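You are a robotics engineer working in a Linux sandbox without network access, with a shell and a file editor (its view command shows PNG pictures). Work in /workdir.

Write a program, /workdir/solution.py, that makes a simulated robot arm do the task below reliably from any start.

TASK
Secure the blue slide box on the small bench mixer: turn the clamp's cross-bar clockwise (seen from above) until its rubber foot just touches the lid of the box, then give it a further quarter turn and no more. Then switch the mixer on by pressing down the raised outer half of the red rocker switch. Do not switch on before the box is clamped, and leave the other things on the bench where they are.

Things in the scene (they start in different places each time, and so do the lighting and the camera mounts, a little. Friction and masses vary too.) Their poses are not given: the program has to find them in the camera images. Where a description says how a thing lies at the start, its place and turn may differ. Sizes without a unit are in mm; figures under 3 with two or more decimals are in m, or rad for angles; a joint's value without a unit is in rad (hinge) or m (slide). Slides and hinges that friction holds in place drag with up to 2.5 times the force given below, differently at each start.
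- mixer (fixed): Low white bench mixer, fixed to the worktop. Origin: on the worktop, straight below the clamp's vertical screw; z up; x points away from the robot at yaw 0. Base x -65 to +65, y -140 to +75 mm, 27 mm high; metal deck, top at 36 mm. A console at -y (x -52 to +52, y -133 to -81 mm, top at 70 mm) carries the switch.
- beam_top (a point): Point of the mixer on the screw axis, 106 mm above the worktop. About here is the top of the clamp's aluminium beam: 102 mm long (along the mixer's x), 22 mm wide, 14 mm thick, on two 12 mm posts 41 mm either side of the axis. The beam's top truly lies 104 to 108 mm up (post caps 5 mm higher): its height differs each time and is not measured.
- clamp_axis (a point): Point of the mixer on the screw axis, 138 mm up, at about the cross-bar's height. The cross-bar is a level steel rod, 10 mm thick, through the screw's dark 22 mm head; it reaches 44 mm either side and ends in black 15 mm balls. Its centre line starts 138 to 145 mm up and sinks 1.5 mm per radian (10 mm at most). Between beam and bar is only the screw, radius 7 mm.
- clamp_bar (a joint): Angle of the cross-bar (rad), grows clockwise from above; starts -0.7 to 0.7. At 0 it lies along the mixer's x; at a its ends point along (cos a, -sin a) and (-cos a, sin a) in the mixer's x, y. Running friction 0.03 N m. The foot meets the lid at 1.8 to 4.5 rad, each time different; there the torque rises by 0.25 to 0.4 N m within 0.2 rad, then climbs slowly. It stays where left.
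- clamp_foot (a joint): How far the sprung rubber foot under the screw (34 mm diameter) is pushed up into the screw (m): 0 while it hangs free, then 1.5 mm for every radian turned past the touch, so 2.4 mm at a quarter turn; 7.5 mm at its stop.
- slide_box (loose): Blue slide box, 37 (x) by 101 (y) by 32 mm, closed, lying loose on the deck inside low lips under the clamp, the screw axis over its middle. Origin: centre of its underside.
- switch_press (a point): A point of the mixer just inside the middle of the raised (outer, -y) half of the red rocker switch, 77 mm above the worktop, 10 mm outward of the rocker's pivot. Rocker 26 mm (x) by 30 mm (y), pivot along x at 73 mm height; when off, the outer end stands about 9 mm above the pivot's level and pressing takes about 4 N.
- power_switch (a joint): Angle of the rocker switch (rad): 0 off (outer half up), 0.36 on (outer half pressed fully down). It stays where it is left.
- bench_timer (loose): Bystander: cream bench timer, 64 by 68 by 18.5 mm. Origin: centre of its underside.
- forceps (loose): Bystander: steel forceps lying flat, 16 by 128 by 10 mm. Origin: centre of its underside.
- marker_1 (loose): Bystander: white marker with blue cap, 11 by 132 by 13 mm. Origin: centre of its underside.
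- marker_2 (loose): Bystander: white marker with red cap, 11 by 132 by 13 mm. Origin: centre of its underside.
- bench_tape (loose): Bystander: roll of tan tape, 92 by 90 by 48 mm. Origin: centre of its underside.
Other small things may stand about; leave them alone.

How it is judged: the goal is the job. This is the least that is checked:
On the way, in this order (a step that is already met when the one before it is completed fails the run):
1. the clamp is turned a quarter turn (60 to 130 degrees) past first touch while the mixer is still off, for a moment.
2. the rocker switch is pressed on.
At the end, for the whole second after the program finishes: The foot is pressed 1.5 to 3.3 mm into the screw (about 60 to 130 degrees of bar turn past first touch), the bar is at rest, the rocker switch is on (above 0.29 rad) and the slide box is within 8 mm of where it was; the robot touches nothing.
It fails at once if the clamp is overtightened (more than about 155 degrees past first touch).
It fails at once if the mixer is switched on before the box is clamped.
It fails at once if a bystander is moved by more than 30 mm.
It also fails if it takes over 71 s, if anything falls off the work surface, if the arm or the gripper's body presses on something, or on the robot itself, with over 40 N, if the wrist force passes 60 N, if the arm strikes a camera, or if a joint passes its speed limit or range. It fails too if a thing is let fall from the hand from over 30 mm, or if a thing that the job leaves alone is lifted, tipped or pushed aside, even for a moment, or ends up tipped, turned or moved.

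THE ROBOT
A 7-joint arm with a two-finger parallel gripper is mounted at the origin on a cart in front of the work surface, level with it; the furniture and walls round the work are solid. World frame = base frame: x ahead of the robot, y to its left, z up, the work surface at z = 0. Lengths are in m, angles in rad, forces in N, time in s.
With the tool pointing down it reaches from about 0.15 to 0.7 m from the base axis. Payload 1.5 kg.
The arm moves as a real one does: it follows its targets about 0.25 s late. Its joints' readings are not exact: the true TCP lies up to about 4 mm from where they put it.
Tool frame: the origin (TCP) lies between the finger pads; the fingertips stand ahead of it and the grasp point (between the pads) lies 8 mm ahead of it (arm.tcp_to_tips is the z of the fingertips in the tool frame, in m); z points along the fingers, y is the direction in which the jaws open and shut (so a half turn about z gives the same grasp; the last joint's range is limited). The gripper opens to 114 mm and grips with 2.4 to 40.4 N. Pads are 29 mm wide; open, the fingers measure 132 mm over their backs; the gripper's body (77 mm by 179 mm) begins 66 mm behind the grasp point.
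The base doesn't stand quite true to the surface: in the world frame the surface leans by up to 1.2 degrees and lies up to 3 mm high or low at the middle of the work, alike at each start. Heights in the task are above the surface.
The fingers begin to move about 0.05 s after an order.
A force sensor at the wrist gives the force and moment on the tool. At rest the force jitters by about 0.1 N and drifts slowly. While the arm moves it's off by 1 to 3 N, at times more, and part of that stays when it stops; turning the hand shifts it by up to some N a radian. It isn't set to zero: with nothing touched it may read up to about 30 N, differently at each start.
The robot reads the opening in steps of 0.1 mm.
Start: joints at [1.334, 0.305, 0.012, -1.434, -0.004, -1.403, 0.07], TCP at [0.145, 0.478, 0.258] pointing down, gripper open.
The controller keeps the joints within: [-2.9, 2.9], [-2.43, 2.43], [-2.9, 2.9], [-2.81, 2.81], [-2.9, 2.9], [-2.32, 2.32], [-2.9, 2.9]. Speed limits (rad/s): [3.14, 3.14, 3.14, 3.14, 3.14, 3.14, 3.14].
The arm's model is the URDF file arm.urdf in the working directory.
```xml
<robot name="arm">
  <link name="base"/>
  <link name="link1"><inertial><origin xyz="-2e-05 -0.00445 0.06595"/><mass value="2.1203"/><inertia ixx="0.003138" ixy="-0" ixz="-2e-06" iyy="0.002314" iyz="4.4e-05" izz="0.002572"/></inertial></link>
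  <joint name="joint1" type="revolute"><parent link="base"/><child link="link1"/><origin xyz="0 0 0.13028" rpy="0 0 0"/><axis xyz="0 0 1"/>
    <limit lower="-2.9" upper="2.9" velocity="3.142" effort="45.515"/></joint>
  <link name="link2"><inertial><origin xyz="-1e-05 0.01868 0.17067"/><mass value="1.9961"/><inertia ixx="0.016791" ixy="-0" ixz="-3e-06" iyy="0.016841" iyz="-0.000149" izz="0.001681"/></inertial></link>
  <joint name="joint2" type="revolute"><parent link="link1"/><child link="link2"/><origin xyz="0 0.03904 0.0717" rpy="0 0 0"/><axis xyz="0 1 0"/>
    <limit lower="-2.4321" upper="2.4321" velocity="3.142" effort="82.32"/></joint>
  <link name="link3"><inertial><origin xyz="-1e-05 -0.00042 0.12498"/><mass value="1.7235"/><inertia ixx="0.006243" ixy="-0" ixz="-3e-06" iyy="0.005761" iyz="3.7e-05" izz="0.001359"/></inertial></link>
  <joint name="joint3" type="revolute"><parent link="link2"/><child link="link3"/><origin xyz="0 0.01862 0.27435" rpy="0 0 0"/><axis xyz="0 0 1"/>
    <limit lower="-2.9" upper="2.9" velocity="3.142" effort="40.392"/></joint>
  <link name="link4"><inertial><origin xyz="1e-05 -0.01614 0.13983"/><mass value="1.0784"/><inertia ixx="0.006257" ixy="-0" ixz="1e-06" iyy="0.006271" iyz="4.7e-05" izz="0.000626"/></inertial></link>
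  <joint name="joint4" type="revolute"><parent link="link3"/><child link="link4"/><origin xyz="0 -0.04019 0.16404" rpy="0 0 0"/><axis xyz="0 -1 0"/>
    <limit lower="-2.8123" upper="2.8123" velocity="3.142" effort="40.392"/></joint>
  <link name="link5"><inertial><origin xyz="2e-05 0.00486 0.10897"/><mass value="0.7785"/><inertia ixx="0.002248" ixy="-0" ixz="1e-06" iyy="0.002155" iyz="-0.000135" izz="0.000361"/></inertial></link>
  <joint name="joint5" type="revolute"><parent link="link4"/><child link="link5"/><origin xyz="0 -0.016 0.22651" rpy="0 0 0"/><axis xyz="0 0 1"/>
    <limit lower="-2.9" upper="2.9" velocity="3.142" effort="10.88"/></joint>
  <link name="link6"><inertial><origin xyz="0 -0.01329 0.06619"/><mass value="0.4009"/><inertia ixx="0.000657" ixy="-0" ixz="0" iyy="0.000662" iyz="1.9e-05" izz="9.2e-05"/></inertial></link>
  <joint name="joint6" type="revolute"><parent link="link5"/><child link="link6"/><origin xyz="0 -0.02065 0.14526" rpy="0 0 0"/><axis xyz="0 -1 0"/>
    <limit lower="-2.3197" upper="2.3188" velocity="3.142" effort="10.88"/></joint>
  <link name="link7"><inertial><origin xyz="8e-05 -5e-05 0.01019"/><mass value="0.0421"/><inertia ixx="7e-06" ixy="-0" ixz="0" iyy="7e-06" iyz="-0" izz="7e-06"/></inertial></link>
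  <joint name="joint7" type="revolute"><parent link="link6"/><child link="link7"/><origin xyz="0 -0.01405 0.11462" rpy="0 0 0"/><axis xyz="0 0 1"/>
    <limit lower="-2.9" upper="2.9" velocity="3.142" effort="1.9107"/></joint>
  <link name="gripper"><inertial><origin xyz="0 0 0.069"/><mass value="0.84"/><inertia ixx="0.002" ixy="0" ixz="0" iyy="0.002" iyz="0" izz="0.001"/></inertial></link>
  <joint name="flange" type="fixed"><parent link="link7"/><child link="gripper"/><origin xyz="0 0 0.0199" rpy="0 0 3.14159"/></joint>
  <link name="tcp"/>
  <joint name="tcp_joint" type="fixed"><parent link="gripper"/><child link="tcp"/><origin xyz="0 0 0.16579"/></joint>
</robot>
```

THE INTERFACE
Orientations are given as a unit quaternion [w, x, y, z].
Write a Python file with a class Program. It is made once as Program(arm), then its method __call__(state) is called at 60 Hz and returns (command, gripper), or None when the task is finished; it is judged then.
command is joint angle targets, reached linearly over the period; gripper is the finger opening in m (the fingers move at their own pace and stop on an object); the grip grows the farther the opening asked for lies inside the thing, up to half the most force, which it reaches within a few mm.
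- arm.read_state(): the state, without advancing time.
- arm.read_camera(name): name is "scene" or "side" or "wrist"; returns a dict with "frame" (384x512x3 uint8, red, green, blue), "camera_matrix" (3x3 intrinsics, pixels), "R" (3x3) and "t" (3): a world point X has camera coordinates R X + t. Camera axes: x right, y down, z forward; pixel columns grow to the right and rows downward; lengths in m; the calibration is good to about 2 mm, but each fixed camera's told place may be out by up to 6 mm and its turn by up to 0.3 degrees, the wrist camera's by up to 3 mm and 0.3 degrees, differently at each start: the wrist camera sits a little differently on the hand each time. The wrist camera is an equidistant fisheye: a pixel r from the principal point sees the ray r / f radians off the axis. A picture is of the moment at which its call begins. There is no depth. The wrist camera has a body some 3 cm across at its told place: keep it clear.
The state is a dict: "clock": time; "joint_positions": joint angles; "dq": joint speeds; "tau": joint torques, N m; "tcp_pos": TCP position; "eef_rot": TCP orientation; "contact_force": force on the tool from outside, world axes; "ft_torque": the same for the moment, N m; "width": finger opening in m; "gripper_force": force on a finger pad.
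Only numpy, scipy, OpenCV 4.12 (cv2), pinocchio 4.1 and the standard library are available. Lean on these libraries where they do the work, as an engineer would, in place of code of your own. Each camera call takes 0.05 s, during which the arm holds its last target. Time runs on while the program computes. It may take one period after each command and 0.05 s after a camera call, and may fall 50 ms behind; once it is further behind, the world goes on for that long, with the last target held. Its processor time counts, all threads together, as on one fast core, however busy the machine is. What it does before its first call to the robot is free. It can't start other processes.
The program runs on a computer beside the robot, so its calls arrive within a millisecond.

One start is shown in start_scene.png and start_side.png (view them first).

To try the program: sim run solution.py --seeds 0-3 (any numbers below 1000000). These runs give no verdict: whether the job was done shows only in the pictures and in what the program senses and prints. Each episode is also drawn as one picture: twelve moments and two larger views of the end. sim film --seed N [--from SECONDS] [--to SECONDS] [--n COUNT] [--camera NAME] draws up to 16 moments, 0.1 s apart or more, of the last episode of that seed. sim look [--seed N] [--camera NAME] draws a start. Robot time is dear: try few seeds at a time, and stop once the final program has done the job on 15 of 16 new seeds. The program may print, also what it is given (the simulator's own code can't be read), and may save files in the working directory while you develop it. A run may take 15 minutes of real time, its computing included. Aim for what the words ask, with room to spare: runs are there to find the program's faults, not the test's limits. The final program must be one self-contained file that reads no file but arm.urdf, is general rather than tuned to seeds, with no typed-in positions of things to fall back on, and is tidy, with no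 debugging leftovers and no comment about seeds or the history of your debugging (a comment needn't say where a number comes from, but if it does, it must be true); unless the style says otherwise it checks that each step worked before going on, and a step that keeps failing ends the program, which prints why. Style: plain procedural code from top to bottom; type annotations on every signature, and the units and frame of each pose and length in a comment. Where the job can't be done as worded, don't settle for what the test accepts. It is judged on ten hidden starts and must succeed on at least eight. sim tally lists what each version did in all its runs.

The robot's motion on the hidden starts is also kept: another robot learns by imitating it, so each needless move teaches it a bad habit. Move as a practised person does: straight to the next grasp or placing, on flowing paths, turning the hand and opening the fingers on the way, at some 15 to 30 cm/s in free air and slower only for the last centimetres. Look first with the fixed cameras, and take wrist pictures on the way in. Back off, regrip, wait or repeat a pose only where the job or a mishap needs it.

View /workdir/start_scene.png

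View /workdir/start_side.png

```bash
cd /workdir; ls -la; cat arm.urdf | head -50; sim --help; nproc; python -V
```

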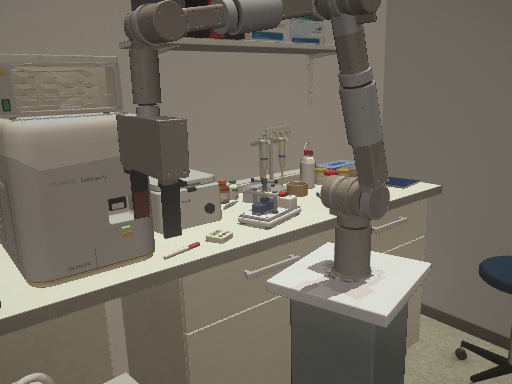

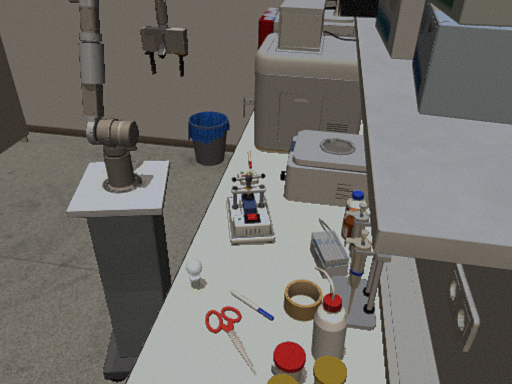

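```text
total 556
drwxr-xr-x  3 agent agent   4096 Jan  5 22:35 .
drwxr-xr-x 23 root  root    4096 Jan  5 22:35 ..
-rw-r--r--  1 agent agent   3461 Jan  1  1970 arm.urdf
drwxr-xr-x  2 agent agent   4096 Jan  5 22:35 pics
-rw-r--r--  1 agent agent 212589 Jan  1  1970 start_scene.png
-rw-r--r--  1 agent agent 337813 Jan  1  1970 start_side.png
<robot name="arm">
  <link name="base"/>
  <link name="link1"><inertial><origin xyz="-2e-05 -0.00445 0.06595"/><mass value="2.1203"/><inertia ixx="0.003138" ixy="-0" ixz="-2e-06" iyy="0.002314" iyz="4.4e-05" izz="0.002572"/></inertial></link>
  <joint name="joint1" type="revolute"><parent link="base"/><child link="link1"/><origin xyz="0 0 0.13028" rpy="0 0 0"/><axis xyz="0 0 1"/>
    <limit lower="-2.9" upper="2.9" velocity="3.142" effort="45.515"/></joint>
  <link name="link2"><inertial><origin xyz="-1e-05 0.01868 0.17067"/><mass value="1.9961"/><inertia ixx="0.016791" ixy="-0" ixz="-3e-06" iyy="0.016841" iyz="-0.000149" izz="0.001681"/></inertial></link>
  <joint name="joint2" type="revolute"><parent link="link1"/><child link="link2"/><origin xyz="0 0.03904 0.0717" rpy="0 0 0"/><axis xyz="0 1 0"/>
    <limit lower="-2.4321" upper="2.4321" velocity="3.142" effort="82.32"/></joint>
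  <link name="link3"><inertial><origin xyz="-1e-05 -0.00042 0.12498"/><mass value="1.7235"/><inertia ixx="0.006243" ixy="-0" ixz="-3e-06" iyy="0.005761" iyz="3.7e-05" izz="0.001359"/></inertial></link>
  <joint name="joint3" type="revolute"><parent link="link2"/><child link="link3"/><origin xyz="0 0.01862 0.27435" rpy="0 0 0"/><axis xyz="0 0 1"/>
    <limit lower="-2.9" upper="2.9" velocity="3.142" effort="40.392"/></joint>
  <link name="link4"><inertial><origin xyz="1e-05 -0.01614 0.13983"/><mass value="1.0784"/><inertia ixx="0.006257" ixy="-0" ixz="1e-06" iyy="0.006271" iyz="4.7e-05" izz="0.000626"/></inertial></link>
  <joint name="joint4" type="revolute"><parent link="link3"/><child link="link4"/><origin xyz="0 -0.04019 0.16404" rpy="0 0 0"/><axis xyz="0 -1 0"/>
    <limit lower="-2.8123" upper="2.8123" velocity="3.142" effort="40.392"/></joint>
  <link name="link5"><inertial><origin xyz="2e-05 0.00486 0.10897"/><mass value="0.7785"/><inertia ixx="0.002248" ixy="-0" ixz="1e-06" iyy="0.002155" iyz="-0.000135" izz="0.000361"/></inertial></link>
  <joint name="joint5" type="revolute"><parent link="link4"/><child link="link5"/><origin xyz="0 -0.016 0.22651" rpy="0 0 0"/><axis xyz="0 0 1"/>
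    <limit lower="-2.9" upper="2.9" velocity="3.142" effort="10.88"/></joint>
  <link name="link6"><inertial><origin xyz="0 -0.01329 0.06619"/><mass value="0.4009"/><inertia ixx="0.000657" ixy="-0" ixz="0" iyy="0.000662" iyz="1.9e-05" izz="9.2e-05"/></inertial></link>
  <joint name="joint6" type="revolute"><parent link="link5"/><child link="link6"/><origin xyz="0 -0.02065 0.14526" rpy="0 0 0"/><axis xyz="0 -1 0"/>
    <limit lower="-2.3197" upper="2.3188" velocity="3.142" effort="10.88"/></joint>
  <link name="link7"><inertial><origin xyz="8e-05 -5e-05 0.01019"/><mass value="0.0421"/><inertia ixx="7e-06" ixy="-0" ixz="0" iyy="7e-06" iyz="-0" izz="7e-06"/></inertial></link>
  <joint name="joint7" type="revolute"><parent link="link6"/><child link="link7"/><origin xyz="0 -0.01405 0.11462" rpy="0 0 0"/><axis xyz="0 0 1"/>
    <limit lower="-2.9" upper="2.9" velocity="3.142" effort="1.9107"/></joint>
  <link name="gripper"><inertial><origin xyz="0 0 0.069"/><mass value="0.84"/><inertia ixx="0.002" ixy="0" ixz="0" iyy="0.002" iyz="0" izz="0.001"/></inertial></link>
  <joint name="flange" type="fixed"><parent link="link7"/><child link="gripper"/><origin xyz="0 0 0.0199" rpy="0 0 3.14159"/></joint>
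  <link name="tcp"/>
  <joint name="tcp_joint" type="fixed"><parent link="gripper"/><child link="tcp"/><origin xyz="0 0 0.16579"/></joint>
</robot>usage: sim [-h] {run,look,film,tally} ...

positional arguments:
  {run,look,film,tally}

options:
  -h, --help            show this help message and exit
4
Python 3.13.15
```

```bash
cd /workdir; for c in run look film tally; do sim $c --help; done; ls pics; sim look --seed 1 --camera wrist; python -c "import matplotlib" 
```

```text
usage: sim run [-h] [--seeds SEEDS] [--film] program

positional arguments:
  program

options:
  -h, --help     show this help message and exit
  --seeds SEEDS
  --film
usage: sim look [-h] [--seed SEED] [--camera CAMERA]

options:
  -h, --help       show this help message and exit
  --seed SEED
  --camera CAMERA
usage: sim film [-h] [--seed SEED] [--from START] [--to STOP] [--n N]
                [--camera CAMERA]

options:
  -h, --help       show this help message and exit
  --seed SEED
  --from START
  --to STOP
  --n N
  --camera CAMERA
usage: sim tally [-h] [program]

positional arguments:
  program

options:
  -h, --help  show this help message and exit
picture: /workdir/pics/look_1.png
Traceback (most recent call last):
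  File "<string>", line 1, in <module>
    import matplotlib
ModuleNotFoundError: No module named 'matplotlib'
```

```bash
cd /workdir; mkdir -p data; cat > cap.py <<'E'
import pickle, hashlib, numpy as np
class Program:
    def __init__(s, arm):
        s.arm=arm
    def __call__(s, st):
        d={n:s.arm.read_camera(n) for n in ("scene","side","wrist")}
        d['state']=st
        h=hashlib.md5(d['side']['t'].tobytes()).hexdigest()[:6]
        pickle.dump(d,open(f"data/start_{h}.pkl","wb"))
        np.set_printoptions(precision=4,suppress=True,linewidth=200)
        print(h, s.arm.tcp_to_tips, [a for a in dir(s.arm) if a[0]!='_'])
        return None
E
sim run cap.py --seeds 0-11; ls data
```

View /workdir/pics/look_1.png

```text
seed 0: ran (1.45 s)
  peaks (forces smoothed over 0.04 s; joint_speed as a share of its limit): {'wrist_N': 0.23, 'joint_speed': 0.0}
  printed:
    0b3a0d 0.019 ['MotionError', 'read_camera', 'read_state', 'tcp_to_tips']
seed 1: ran (1.45 s)
  peaks (forces smoothed over 0.04 s; joint_speed as a share of its limit): {'wrist_N': 0.23, 'joint_speed': 0.0}
  printed:
    e1deab 0.019 ['MotionError', 'read_camera', 'read_state', 'tcp_to_tips']
seed 2: ran (1.45 s)
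  peaks (forces smoothed over 0.04 s; joint_speed as a share of its limit): {'wrist_N': 0.23, 'joint_speed': 0.0}
  printed:
    584c38 0.019 ['MotionError', 'read_camera', 'read_state', 'tcp_to_tips']
seed 3: ran (1.45 s)
  peaks (forces smoothed over 0.04 s; joint_speed as a share of its limit): {'wrist_N': 0.23, 'joint_speed': 0.0}
  printed:
    1235ee 0.019 ['MotionError', 'read_camera', 'read_state', 'tcp_to_tips']
seed 4: ran (1.45 s)
  peaks (forces smoothed over 0.04 s; joint_speed as a share of its limit): {'wrist_N': 0.23, 'joint_speed': 0.0}
  printed:
    7a6769 0.019 ['MotionError', 'read_camera', 'read_state', 'tcp_to_tips']
seed 5: ran (1.45 s)
  peaks (forces smoothed over 0.04 s; joint_speed as a share of its limit): {'wrist_N': 0.23, 'joint_speed': 0.0}
  printed:
    c552c9 0.019 ['MotionError', 'read_camera', 'read_state', 'tcp_to_tips']
seed 6: ran (1.45 s)
  peaks (forces smoothed over 0.04 s; joint_speed as a share of its limit): {'wrist_N': 0.23, 'joint_speed': 0.0}
  printed:
    f21e83 0.019 ['MotionError', 'read_camera', 'read_state', 'tcp_to_tips']
seed 7: ran (1.45 s)
  peaks (forces smoothed over 0.04 s; joint_speed as a share of its limit): {'wrist_N': 0.23, 'joint_speed': 0.0}
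  printed:
    f17570 0.019 ['MotionError', 'read_camera', 'read_state', 'tcp_to_tips']
seed 8: ran (1.45 s)
  peaks (forces smoothed over 0.04 s; joint_speed as a share of its limit): {'wrist_N': 0.23, 'joint_speed': 0.0}
  printed:
    a2670a 0.019 ['MotionError', 'read_camera', 'read_state', 'tcp_to_tips']
seed 9: ran (1.45 s)
  peaks (forces smoothed over 0.04 s; joint_speed as a share of its limit): {'wrist_N': 0.23, 'joint_speed': 0.0}
  printed:
    6c9ce4 0.019 ['MotionError', 'read_camera', 'read_state', 'tcp_to_tips']
seed 10: ran (1.45 s)
  peaks (forces smoothed over 0.04 s; joint_speed as a share of its limit): {'wrist_N': 0.23, 'joint_speed': 0.0}
  printed:
    c5f056 0.019 ['MotionError', 'read_camera', 'read_state', 'tcp_to_tips']
seed 11: ran (1.45 s)
  peaks (forces smoothed over 0.04 s; joint_speed as a share of its limit): {'wrist_N': 0.23, 'joint_speed': 0.0}
  printed:
    2ecd41 0.019 ['MotionError', 'read_camera', 'read_state', 'tcp_to_tips']
12 run
start_0b3a0d.pkl
start_1235ee.pkl
start_2ecd41.pkl
start_584c38.pkl
start_6c9ce4.pkl
start_7a6769.pkl
start_a2670a.pkl
start_c552c9.pkl
start_c5f056.pkl
start_e1deab.pkl
start_f17570.pkl
start_f21e83.pkl
```

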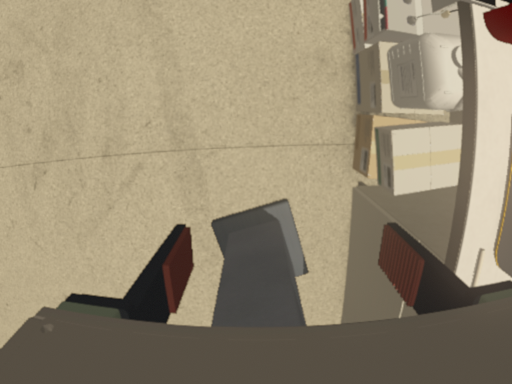

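```bash
cd /workdir; i=0; for h in 0b3a0d e1deab 584c38 1235ee 7a6769 c552c9 f21e83 f17570 a2670a 6c9ce4 c5f056 2ecd41; do mv data/start_$h.pkl data/s$i.pkl; i=$((i+1)); done
cat > v.py <<'E'
import pickle,cv2,numpy as np
from scipy.spatial.transform import Rotation as Ro
np.set_printoptions(precision=4,suppress=True,linewidth=200)
D=[pickle.load(open(f'data/s{i}.pkl','rb')) for i in range(12)]
for d in D[:3]:
    st=d['state'];print(st)
    for n in ('scene','side','wrist'):
        c=d[n];print(n,list(c),c['camera_matrix'].ravel(),-c['R'].T@c['t'],c['R'][2])
    Rt=Ro.from_quat(st['eef_rot'],scalar_first=True).as_matrix()
    print(Rt); print(Rt.T@(-c['R'].T@c['t']-st['tcp_pos']));print(Rt.T@c['R'].T)
for n in ('scene','side'):
    cv2.imwrite(f'pics/all_{n}.png',np.vstack([np.hstack([d[n]['frame'] for d in D[i*4:i*4+4]]) for i in range(3)])[...,::-1])
E
python v.py
```

View /workdir/pics/all_side.png

View /workdir/pics/all_scene.png

```text
{'clock': 0.0, 'joint_positions': array([ 1.3359,  0.3049,  0.0146, -1.4339,  0.001 , -1.401 ,  0.0707]), 'dq': array([-0.0047, -0.001 , -0.0055,  0.001 , -0.0049,  0.0009,  0.0006]), 'tau': array([ -0.3512, -20.2381,  -0.641 ,  10.5511,  -0.3936,  -0.2395,   0.0633]), 'tcp_pos': array([0.1418, 0.48  , 0.2572]), 'eef_rot': array([-0.0026,  0.8024,  0.5968, -0.0011]), 'contact_force': array([  7.5555,  14.5187, -24.3186]), 'ft_torque': array([ 0.3567, -0.4565, -0.1632]), 'gripper_force': 0.0, 'width': 0.11419199999999999}
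scene ['frame', 'camera_matrix', 'R', 't'] [437.3011   0.     258.5063   0.     437.3011 188.5454   0.       0.       1.    ] [-0.4049  0.9442  0.476 ] [ 0.558  -0.7909 -0.2512]
side ['frame', 'camera_matrix', 'R', 't'] [432.7558   0.     255.6478   0.     432.7558 191.3513   0.       0.       1.    ] [ 0.3248 -1.3458  0.7955] [ 0.098   0.8441 -0.5271]
wrist ['frame', 'camera_matrix', 'R', 't'] [309.245    0.     257.8893   0.     309.245  193.8648   0.       0.       1.    ] [0.146  0.5601 0.4019] [-0.0829 -0.2555 -0.9633]
[[ 0.2877  0.9577 -0.0049]
 [ 0.9577 -0.2877  0.0029]
 [ 0.0014 -0.0055 -1.    ]]
[ 0.078  -0.0198 -0.1444]
[[-0.0011 -0.9629 -0.2698]
 [ 1.     -0.001  -0.0006]
 [ 0.0003 -0.2698  0.9629]]
{'clock': 0.0, 'joint_positions': array([ 1.3359,  0.3049,  0.0146, -1.4339,  0.001 , -1.401 ,  0.0707]), 'dq': array([-0.0045, -0.0006, -0.0032,  0.0021, -0.0047,  0.    ,  0.0009]), 'tau': array([ -0.3419, -20.1693,  -0.608 ,  10.633 ,  -0.3323,  -0.2131,   0.0622]), 'tcp_pos': array([0.1418, 0.48  , 0.2572]), 'eef_rot': array([-0.0026,  0.8024,  0.5968, -0.0011]), 'contact_force': array([  2.1613, -13.8432,  -6.2709]), 'ft_torque': array([-0.1539,  0.0411, -0.1562]), 'gripper_force': 0.0, 'width': 0.11419199999999999}
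scene ['frame', 'camera_matrix', 'R', 't'] [437.3011   0.     258.5063   0.     437.3011 188.5454   0.       0.       1.    ] [-0.3887  0.9625  0.4787] [ 0.5749 -0.7776 -0.2546]
side ['frame', 'camera_matrix', 'R', 't'] [432.7558   0.     255.6478   0.     432.7558 191.3513   0.       0.       1.    ] [ 0.3427 -1.3411  0.8186] [ 0.085   0.8278 -0.5545]
wrist ['frame', 'camera_matrix', 'R', 't'] [309.245    0.     257.8893   0.     309.245  193.8648   0.       0.       1.    ] [0.146  0.5601 0.4019] [-0.0829 -0.2555 -0.9633]
[[ 0.2877  0.9577 -0.0049]
 [ 0.9577 -0.2877  0.0029]
 [ 0.0014 -0.0055 -1.    ]]
[ 0.078  -0.0198 -0.1444]
[[-0.0011 -0.9629 -0.2698]
 [ 1.     -0.001  -0.0006]
 [ 0.0003 -0.2698  0.9629]]
{'clock': 0.0, 'joint_positions': array([ 1.3359,  0.3049,  0.0146, -1.4339,  0.001 , -1.401 ,  0.0707]), 'dq': array([-0.0027, -0.0001, -0.0037,  0.0001, -0.0049, -0.0006,  0.0006]), 'tau': array([ -0.3524, -20.2324,  -0.7108,  10.5503,  -0.3747,  -0.2349,  -0.0111]), 'tcp_pos': array([0.1418, 0.48  , 0.2572]), 'eef_rot': array([-0.0026,  0.8024,  0.5968, -0.0011]), 'contact_force': array([ -0.5649,  -5.2734, -20.8702]), 'ft_torque': array([ 0.1681,  0.294 , -0.0798]), 'gripper_force': 0.0, 'width': 0.11419199999999999}
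scene ['frame', 'camera_matrix', 'R', 't'] [437.3011   0.     258.5063   0.     437.3011 188.5454   0.       0.       1.    ] [-0.4095  0.9438  0.4846] [ 0.5668 -0.7823 -0.2583]
side ['frame', 'camera_matrix', 'R', 't'] [432.7558   0.     255.6478   0.     432.7558 191.3513   0.       0.       1.    ] [ 0.3477 -1.3461  0.8136] [ 0.0935  0.848  -0.5216]
wrist ['frame', 'camera_matrix', 'R', 't'] [309.245    0.     257.8893   0.     309.245  193.8648   0.       0.       1.    ] [0.146  0.5601 0.4019] [-0.0829 -0.2555 -0.9633]
[[ 0.2877  0.9577 -0.0049]
 [ 0.9577 -0.2877  0.0029]
 [ 0.0014 -0.0055 -1.    ]]
[ 0.078  -0.0198 -0.1444]
[[-0.0011 -0.9629 -0.2698]
 [ 1.     -0.001  -0.0006]
 [ 0.0003 -0.2698  0.9629]]
```

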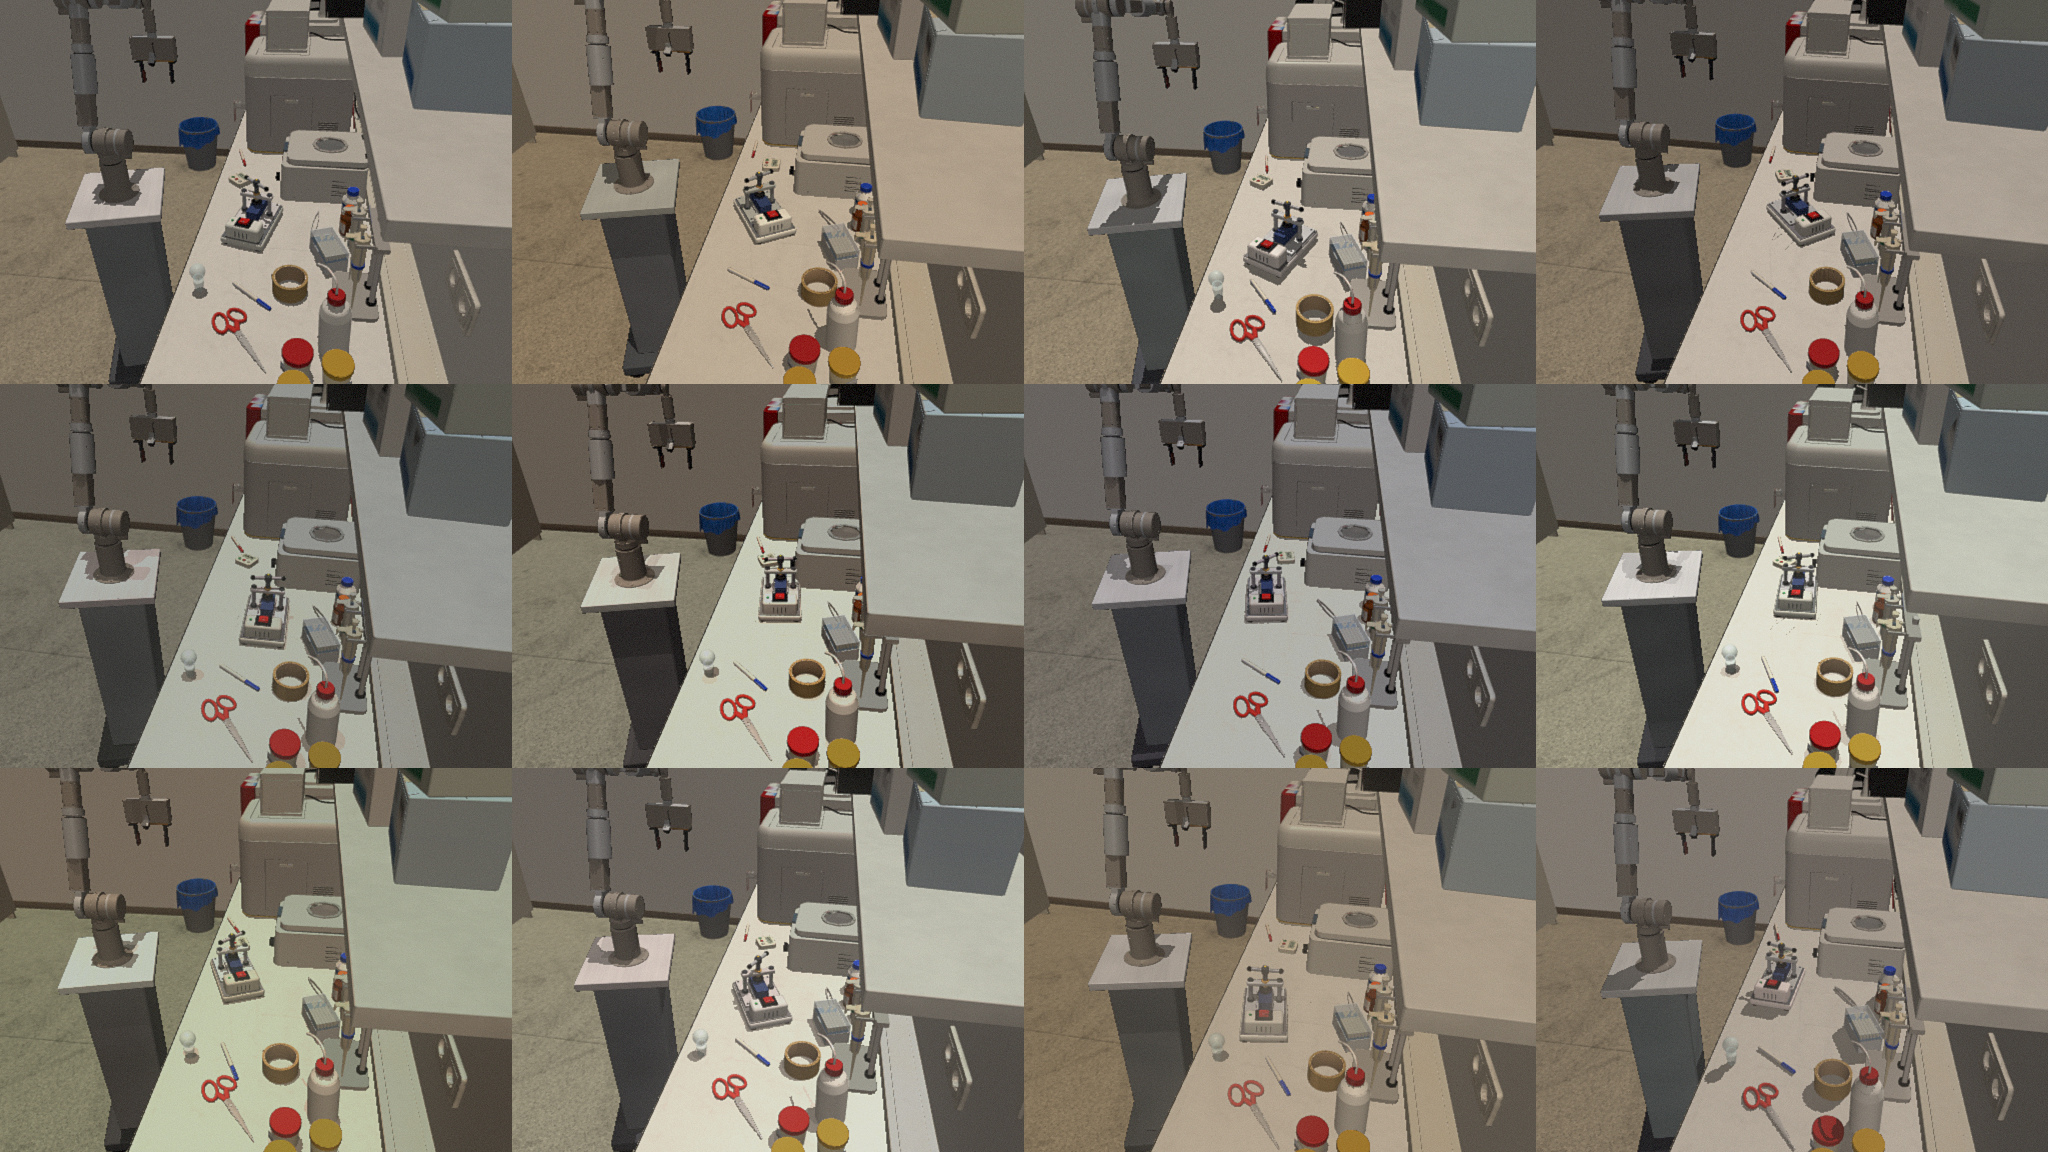

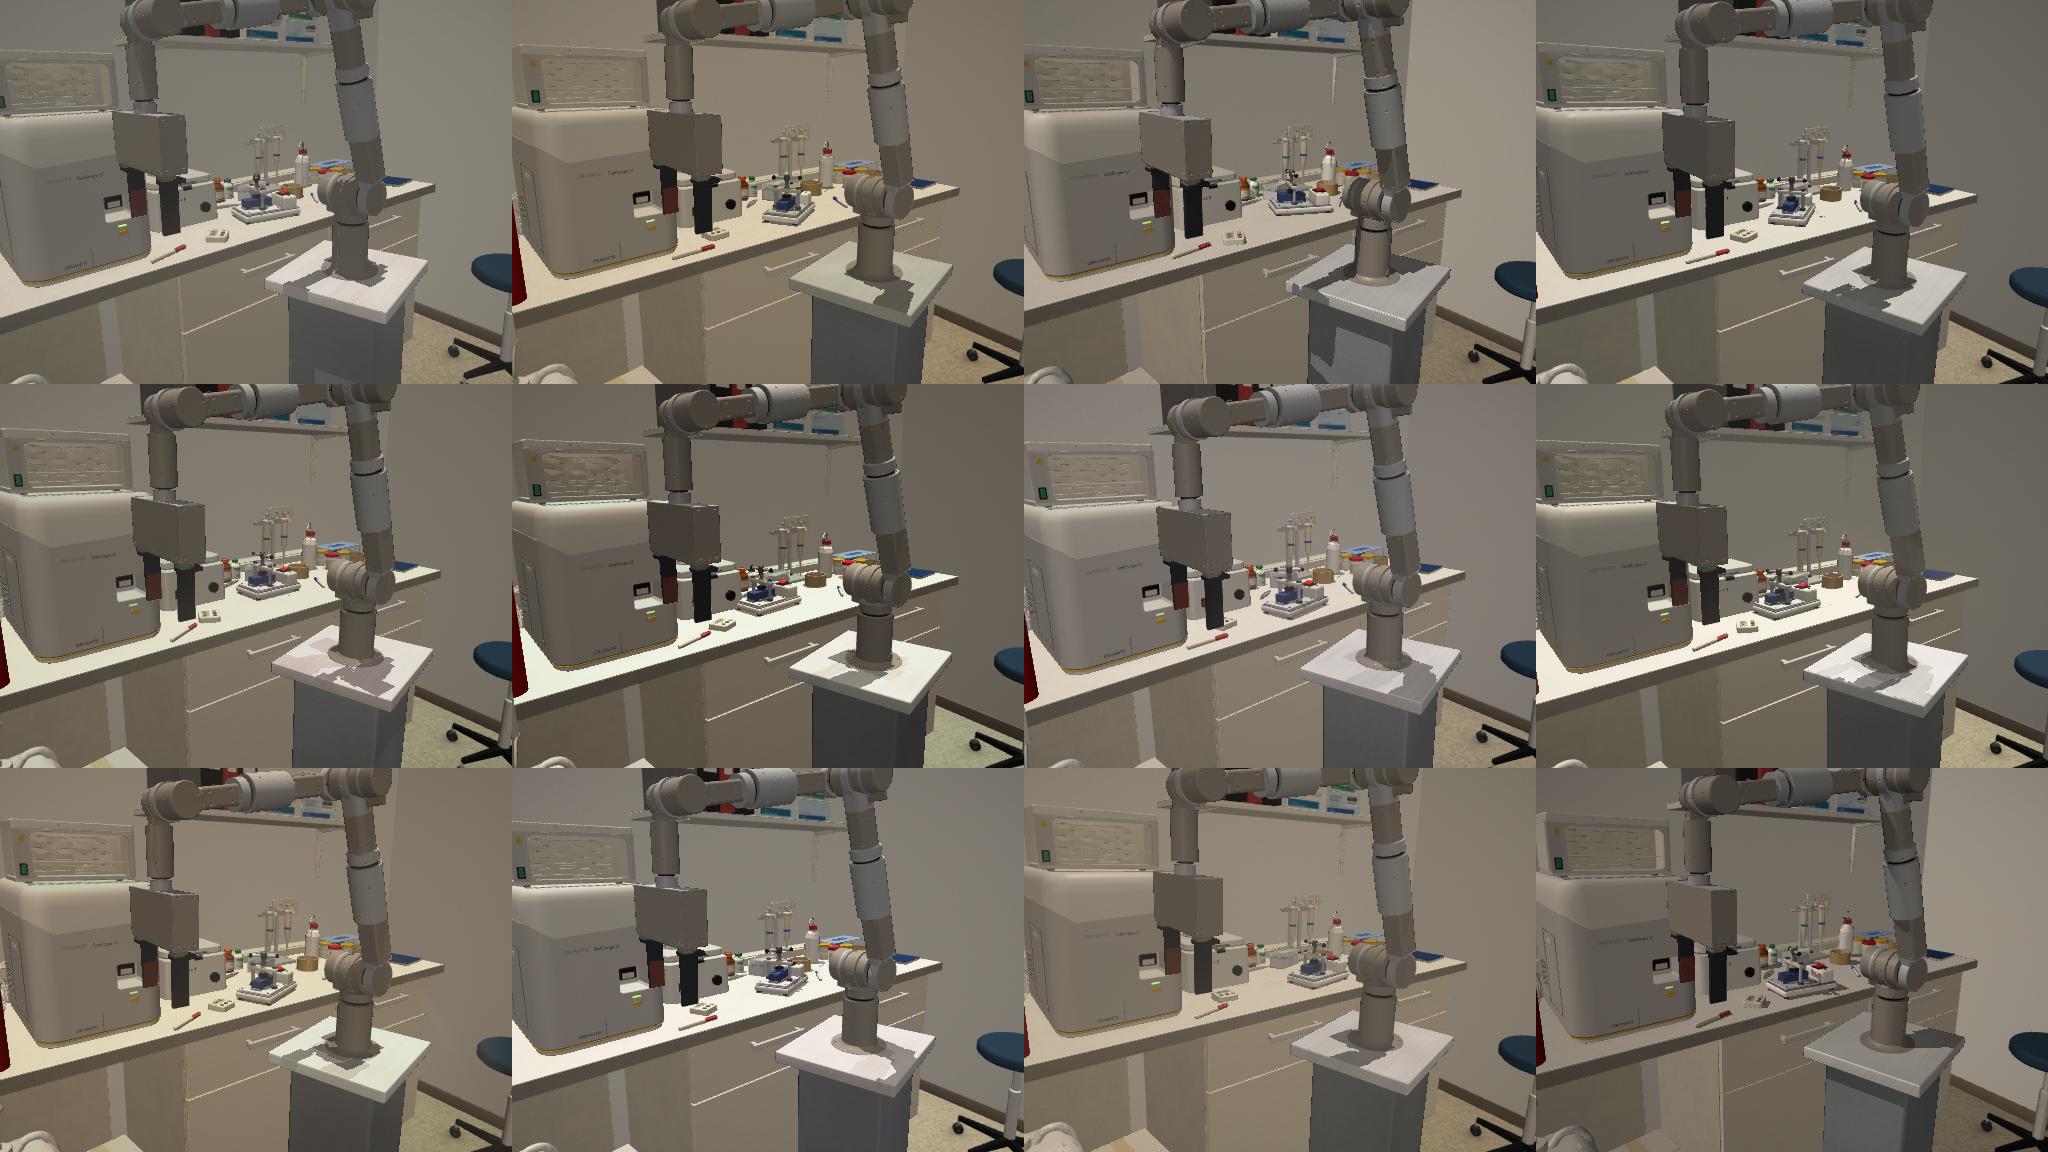

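```bash
cd /workdir; cat > v.py <<'E'
import pickle,cv2,numpy as np
D=[pickle.load(open(f'data/s{i}.pkl','rb')) for i in range(12)]
for n in ('scene','side'):
    T=[]
    for d in D:
        c=d[n];p=c['camera_matrix']@(c['R']@np.array([.43,-.12,.06])+c['t']);u,v=(p[:2]/p[2]).astype(int)
        T.append(cv2.resize(c['frame'][v-55:v+55,u-60:u+60],None,fx=4,fy=4,interpolation=cv2.INTER_NEAREST))
    cv2.imwrite(f'pics/all_{n}.png',np.vstack([np.hstack(T[i*4:i*4+4]) for i in range(3)])[...,::-1])
E
python v.py
```

View /workdir/pics/all_side.png

View /workdir/pics/all_scene.png

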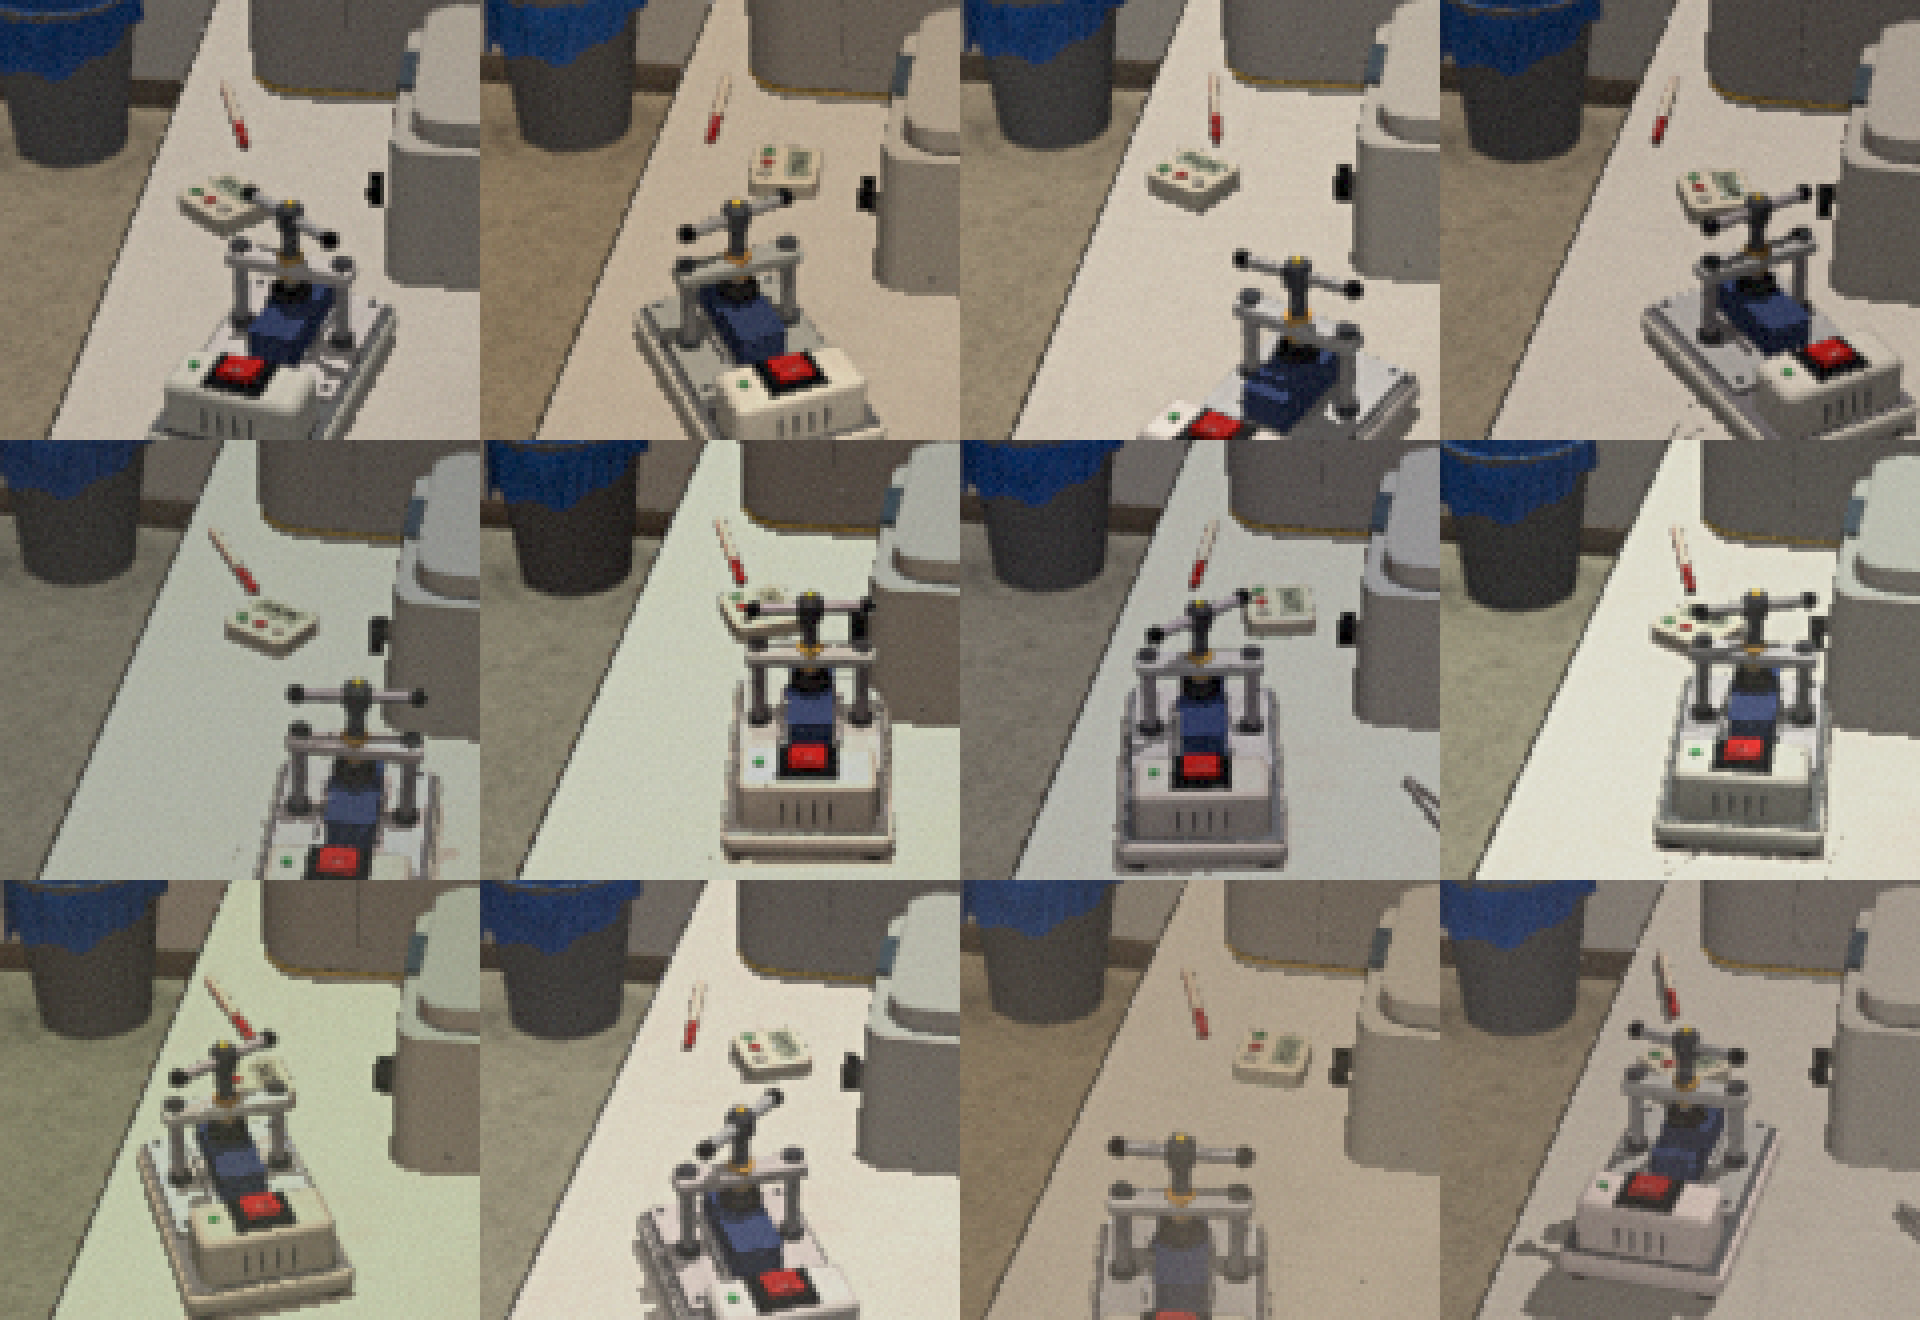

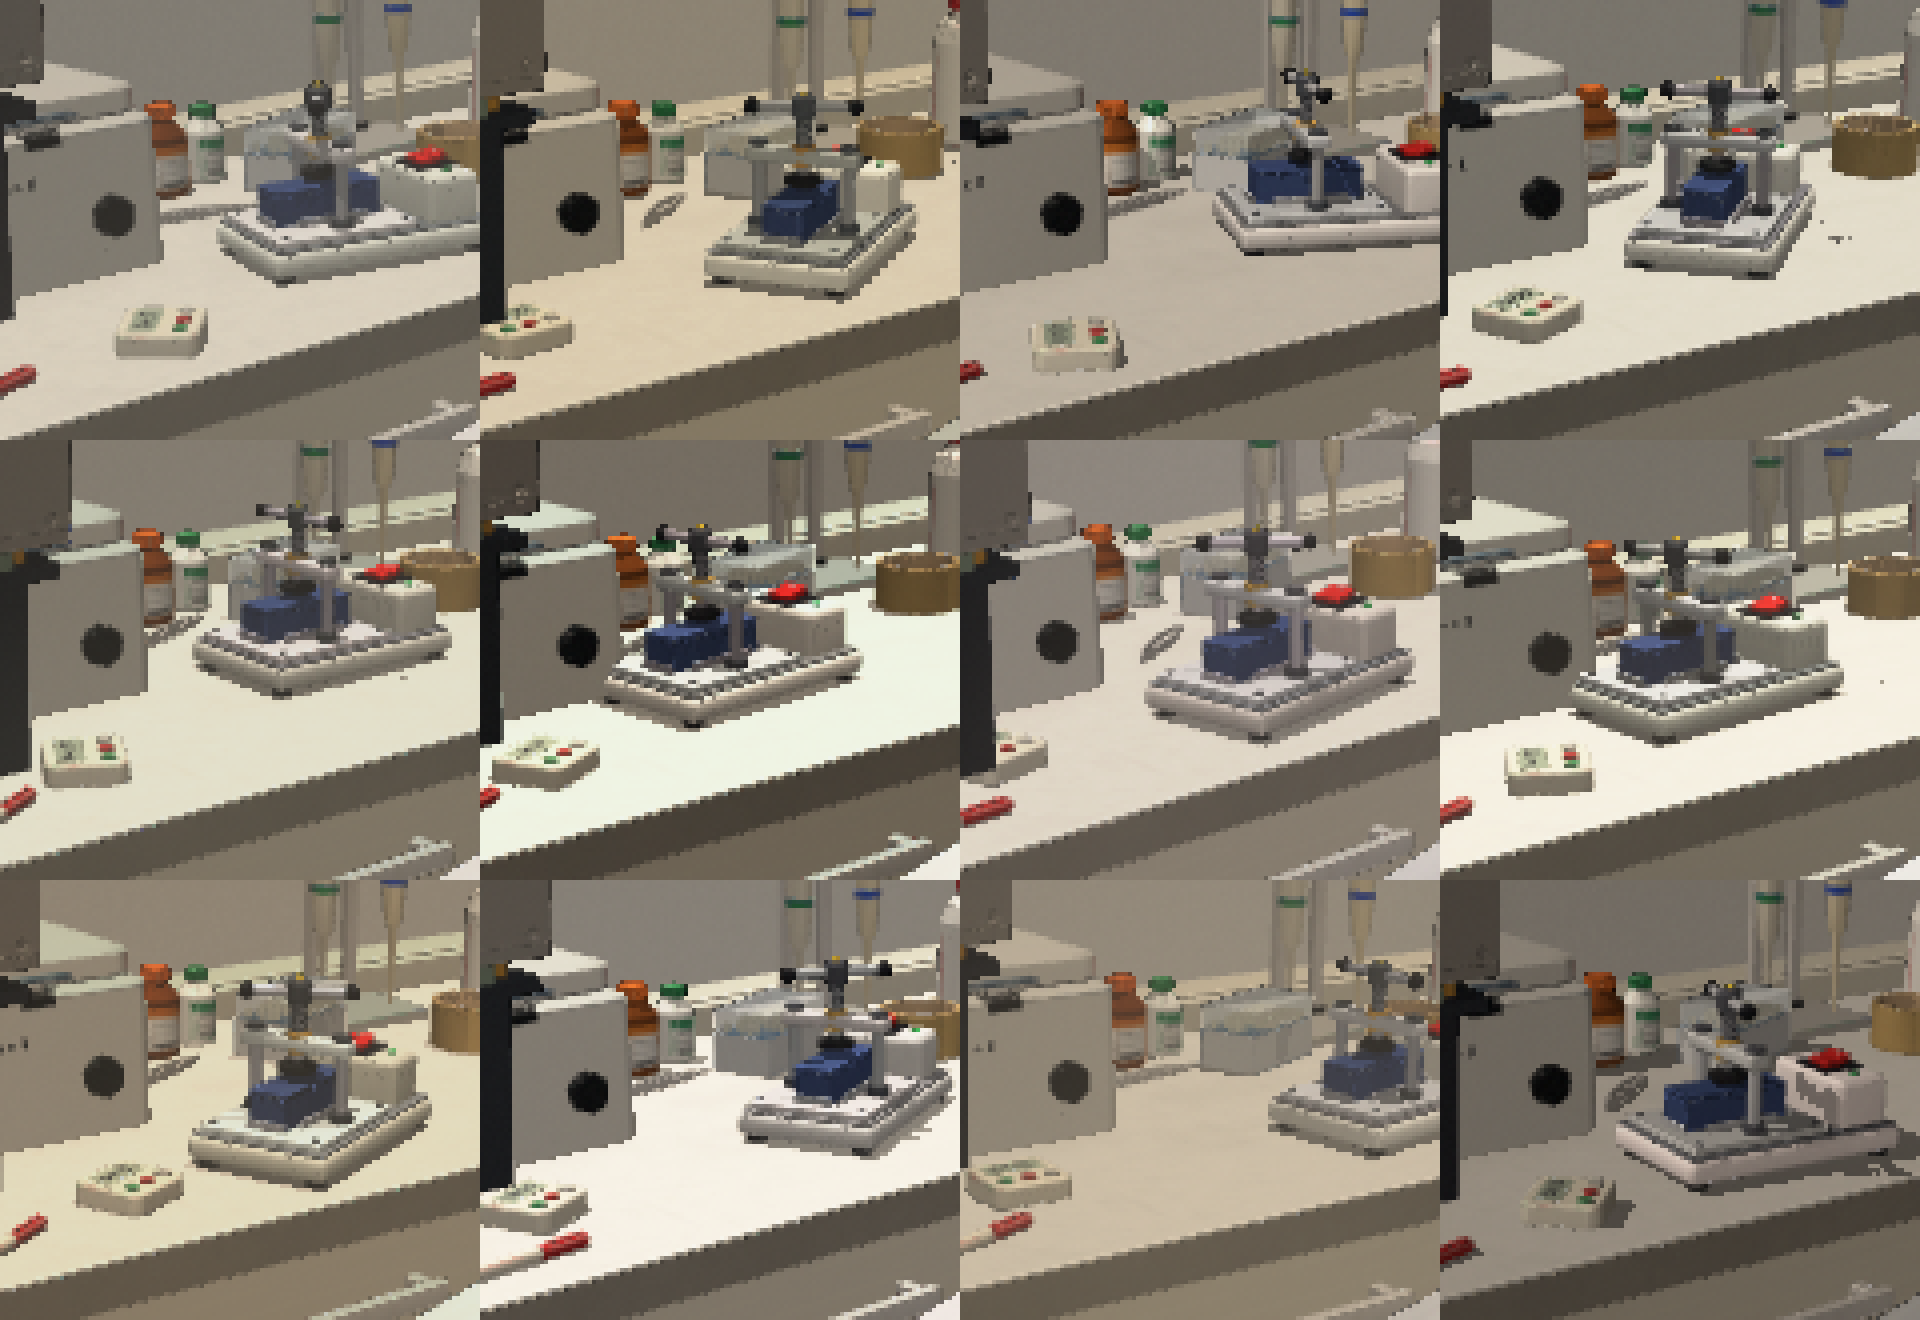

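```bash
cd /workdir; cat > base.py <<'E'
import cv2, numpy as np, pinocchio as pin
from scipy.spatial.transform import Rotation
def project(cam, P, fish=False):
    X=np.asarray(P)@cam['R'].T+cam['t'];K=cam['camera_matrix']
    if fish:
        r=np.hypot(X[...,0],X[...,1]);xy=X[...,:2]*(np.arctan2(r,X[...,2])/np.maximum(r,1e-9))[...,None]
    else: xy=X[...,:2]/X[...,2:]
    return xy*K[0,0]+K[:2,2]
def backp(cam,uv,z,fish=False):
    K=cam['camera_matrix'];xy=(np.asarray(uv)-K[:2,2])/K[0,0]
    if fish:
        a=np.linalg.norm(xy);d=np.r_[xy*np.sinc(a/np.pi),np.cos(a)]
    else:d=np.r_[xy,1]
    d=cam['R'].T@d;o=-cam['R'].T@cam['t']
    return o+d*(z-o[2])/d[2]
def masks(f):
    r,g,b=np.moveaxis(f.astype(np.float32),2,0)
    return (r>1.6*g)&(r>1.6*b)&(r>70),(b>1.2*r)&(b>1.12*g)&(b-r>12)
def rz(a): return Rotation.from_euler('z',a).as_matrix()
def coarse(side,scene):
    red,blue=masks(side['frame']);blue2=masks(scene['frame'])[1]
    n,_,st,ce=cv2.connectedComponentsWithStats(red.astype(np.uint8))
    G=np.stack(np.meshgrid(np.linspace(-.017,.017,5),np.linspace(-.048,.048,11),np.linspace(.04,.066,3)),-1).reshape(-1,3)
    yaws=np.arange(-np.pi,np.pi,.03);Rs=rz(yaws);out=[]
    S=np.array([0,-.107,.078])
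    for i in range(1,n):
        if st[i,4]<15: continue
        p=backp(side,ce[i],S[2]);d=(side['R']@p+side['t'])[2]
        area=st[i,4]*(d/side['camera_matrix'][0,0])**2
        if np.hypot(*p[:2])>.8: continue
        P=p+(G-S)@Rs.transpose(0,2,1);sc=0
        for c,m in((side,blue),(scene,blue2)):
            uv=project(c,P).astype(np.float32)
            sc=sc+cv2.remap(m.astype(np.float32),uv,None,cv2.INTER_LINEAR).mean(1)/2
        k=sc.argmax();out.append((sc[k],p-Rs[k]@S,yaws[k],area*1e6))
    return sorted(out,key=lambda o:-o[0])
M=pin.buildModelFromUrdf('arm.urdf');DA=M.createData();FID=M.getFrameId('tcp')
def down(yaw): return rz(yaw)@np.diag([1.,-1,-1])
def ik(q,p,yaw):
    q=q.copy();R=down(yaw);free=[0,1,3,4,5,6]
    for _ in range(10):
        J=pin.computeFrameJacobian(M,DA,q,FID,pin.LOCAL_WORLD_ALIGNED);pin.framesForwardKinematics(M,DA,q);T=DA.oMf[FID]
        e=np.r_[p-T.translation,pin.log3(R@T.rotation.T)]
        if np.abs(e).max()<1e-6:break
        q[free]+=np.linalg.solve(J[:,free],e)
    return q
if __name__=='__main__':
    import pickle,time
    np.set_printoptions(precision=4,suppress=True,linewidth=200)
    for i in range(12):
        d=pickle.load(open(f'data/s{i}.pkl','rb'));t=time.time();o=coarse(d['side'],d['scene']);print(i,o[0],o[1][0],time.time()-t)
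    print(ik(d['state']['joint_positions'],d['state']['tcp_pos'],1.279))
E
python base.py
cat > probe.py <<'E'
import sys;sys.path.insert(0,'/workdir')
exec(open('/workdir/base.py').read().split("if __name__")[0])
import pickle
def mj(s): return s**3*(10-15*s+6*s*s)
class Program:
    def __init__(s,arm): s.arm=arm;s.g=s.run();s.log=[];s.pics=[];s.tag=''
    def __call__(s,st):
        s.st=st;c=next(s.g,None)
        s.log.append(dict(st,tag=s.tag,cmd=s.x.copy()))
        if c is None: pickle.dump((s.log,s.pics,s.o),open('data/p%d.pkl'%round(s.o[1][0]*1e4),'wb'));print(s.o)
        return c
    def go(s,x,T,w,shots=()):
        x0=s.x.copy();n=int(T*60)
        for i in range(1,n+1):
            s.x=x0+(x-x0)*mj(i/n);s.q=ik(s.q,s.x[:3],s.x[3])
            if i in [int(k*n) for k in shots]: s.snap()
            yield s.q,w
    def snap(s): st=s.arm.read_state();s.pics.append(dict(s.arm.read_camera('wrist'),st=st))
    def run(s):
        s.q=s.st['joint_positions'].copy();s.x=np.r_[s.st['tcp_pos'],1.279]
        s.o=coarse(s.arm.read_camera('side'),s.arm.read_camera('scene'))[0];_,o,yaw,_=s.o
        s.tag='go'
        yield from s.go(np.r_[o+rz(yaw)@[-.03,-.02,.24],1.34+yaw],3.5,.114,(.7,.8,.9,1))
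        yield from s.go(s.x,.6,.114,(1,))
        yield from s.go(np.r_[o+rz(yaw)@[-.04,0,.195],1.34+yaw],1.5,0,(.3,.6,1))
        yield from s.go(s.x,.6,0,(1,))
        s.pics.append(s.arm.read_camera('side'))
        s.tag='crank';x0=s.x.copy()
        for i in range(270):
            t=i/60;a=t*t if t<.5 else (t-.25 if t<4 else 4-(4.5-t)**2)
            s.x=np.r_[o+rz(yaw-a)@[-.04,0,.195],x0[3]-a*.95];s.q=ik(s.q,s.x[:3],s.x[3]);yield s.q,0
        s.tag='end'
        yield from s.go(s.x,.6,0,(1,))
E
sim run probe.py --seeds 0-1; ls data
```

```text
0 (np.float32(0.63990885), array([ 0.4522, -0.2509, -0.    ]), np.float64(-0.4715926535898105), np.float64(468.28296811653667)) 0.21984789 0.013622283935546875
1 (np.float32(0.69346297), array([ 0.4293, -0.2467, -0.    ]), np.float64(0.2484073464101848), np.float64(533.9933110314723)) 0.20302439 0.009809732437133789
2 (np.float32(0.6127722), array([ 0.4775, -0.331 , -0.    ]), np.float64(-0.6815926535898091), np.float64(498.08170260654333)) 0.13810666 0.007426023483276367
3 (np.float32(0.7364317), array([ 0.4819, -0.2356, -0.    ]), np.float64(0.3384073464101842), np.float64(466.79484562701896)) 0.21131925 0.010030508041381836
4 (np.float32(0.49626833), array([ 0.4947, -0.3053, -0.    ]), np.float64(-0.23159265358981207), np.float64(530.6356551739037)) 0.200654 0.009684085845947266
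5 (np.float32(0.6071585), array([ 0.4996, -0.188 , -0.    ]), np.float64(-0.20159265358981227), np.float64(504.69199902244947)) 0.045013614 0.007498264312744141
6 (np.float32(0.7032848), array([ 0.4238, -0.1831, -0.    ]), np.float64(-0.11159265358981285), np.float64(466.17812713654115)) 0.2229285 0.009613990783691406
7 (np.float32(0.3424213), array([ 0.4816, -0.1757, -0.    ]), np.float64(-0.20159265358981227), np.float64(516.5309025730363)) 0.054122277 0.005942821502685547
8 (np.float32(0.27396426), array([ 0.4269, -0.186 , -0.    ]), np.float64(0.008407346410186367), np.float64(470.82896689807495)) 0.08333925 0.007894039154052734
9 (np.float32(0.62051374), array([ 0.4333, -0.2927, -0.    ]), np.float64(0.1584073464101854), np.float64(467.31908889041404)) 0.047934424 0.00590062141418457
10 (np.float32(0.19186494), array([ 0.7661, -0.219 , -0.    ]), np.float64(-0.4415926535898107), np.float64(187.70475657431754)) 0.13288648 0.009687423706054688
11 (np.float32(0.48307884), array([ 0.428 , -0.1689, -0.    ]), np.float64(-0.3515926535898113), np.float64(476.08537192206245)) 0.050870027 0.005997896194458008
[ 1.3392  0.3059  0.0146 -1.4332 -0.0045 -1.4026  0.0748]
seed 0: ran (13.25 s)
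  peaks (forces smoothed over 0.04 s; joint_speed as a share of its limit): {'wrist_N': 1.49, 'joint_speed': 0.44}
  printed:
    (np.float32(0.6402581), array([ 4.49512927e-01, -2.49689701e-01, -4.16333634e-17]), np.float64(-0.4415926535898107), np.float64(476.2693954166053))
seed 1: ran (13.25 s)
  peaks (forces smoothed over 0.04 s; joint_speed as a share of its limit): {'wrist_N': 1.44, 'joint_speed': 0.49}
  printed:
    (np.float32(0.6897017), array([ 4.32371863e-01, -2.45882234e-01, -4.16333634e-17]), np.float64(0.218407346410185), np.float64(517.627323823882))
seed 0 drawn, picture: /workdir/pics/film_14_0.png
seed 1 drawn, picture: /workdir/pics/film_14_1.png
2 run
p4324.pkl
p4495.pkl
s0.pkl
s1.pkl
s10.pkl
s11.pkl
s2.pkl
s3.pkl
s4.pkl
s5.pkl
s6.pkl
s7.pkl
s8.pkl
s9.pkl
```

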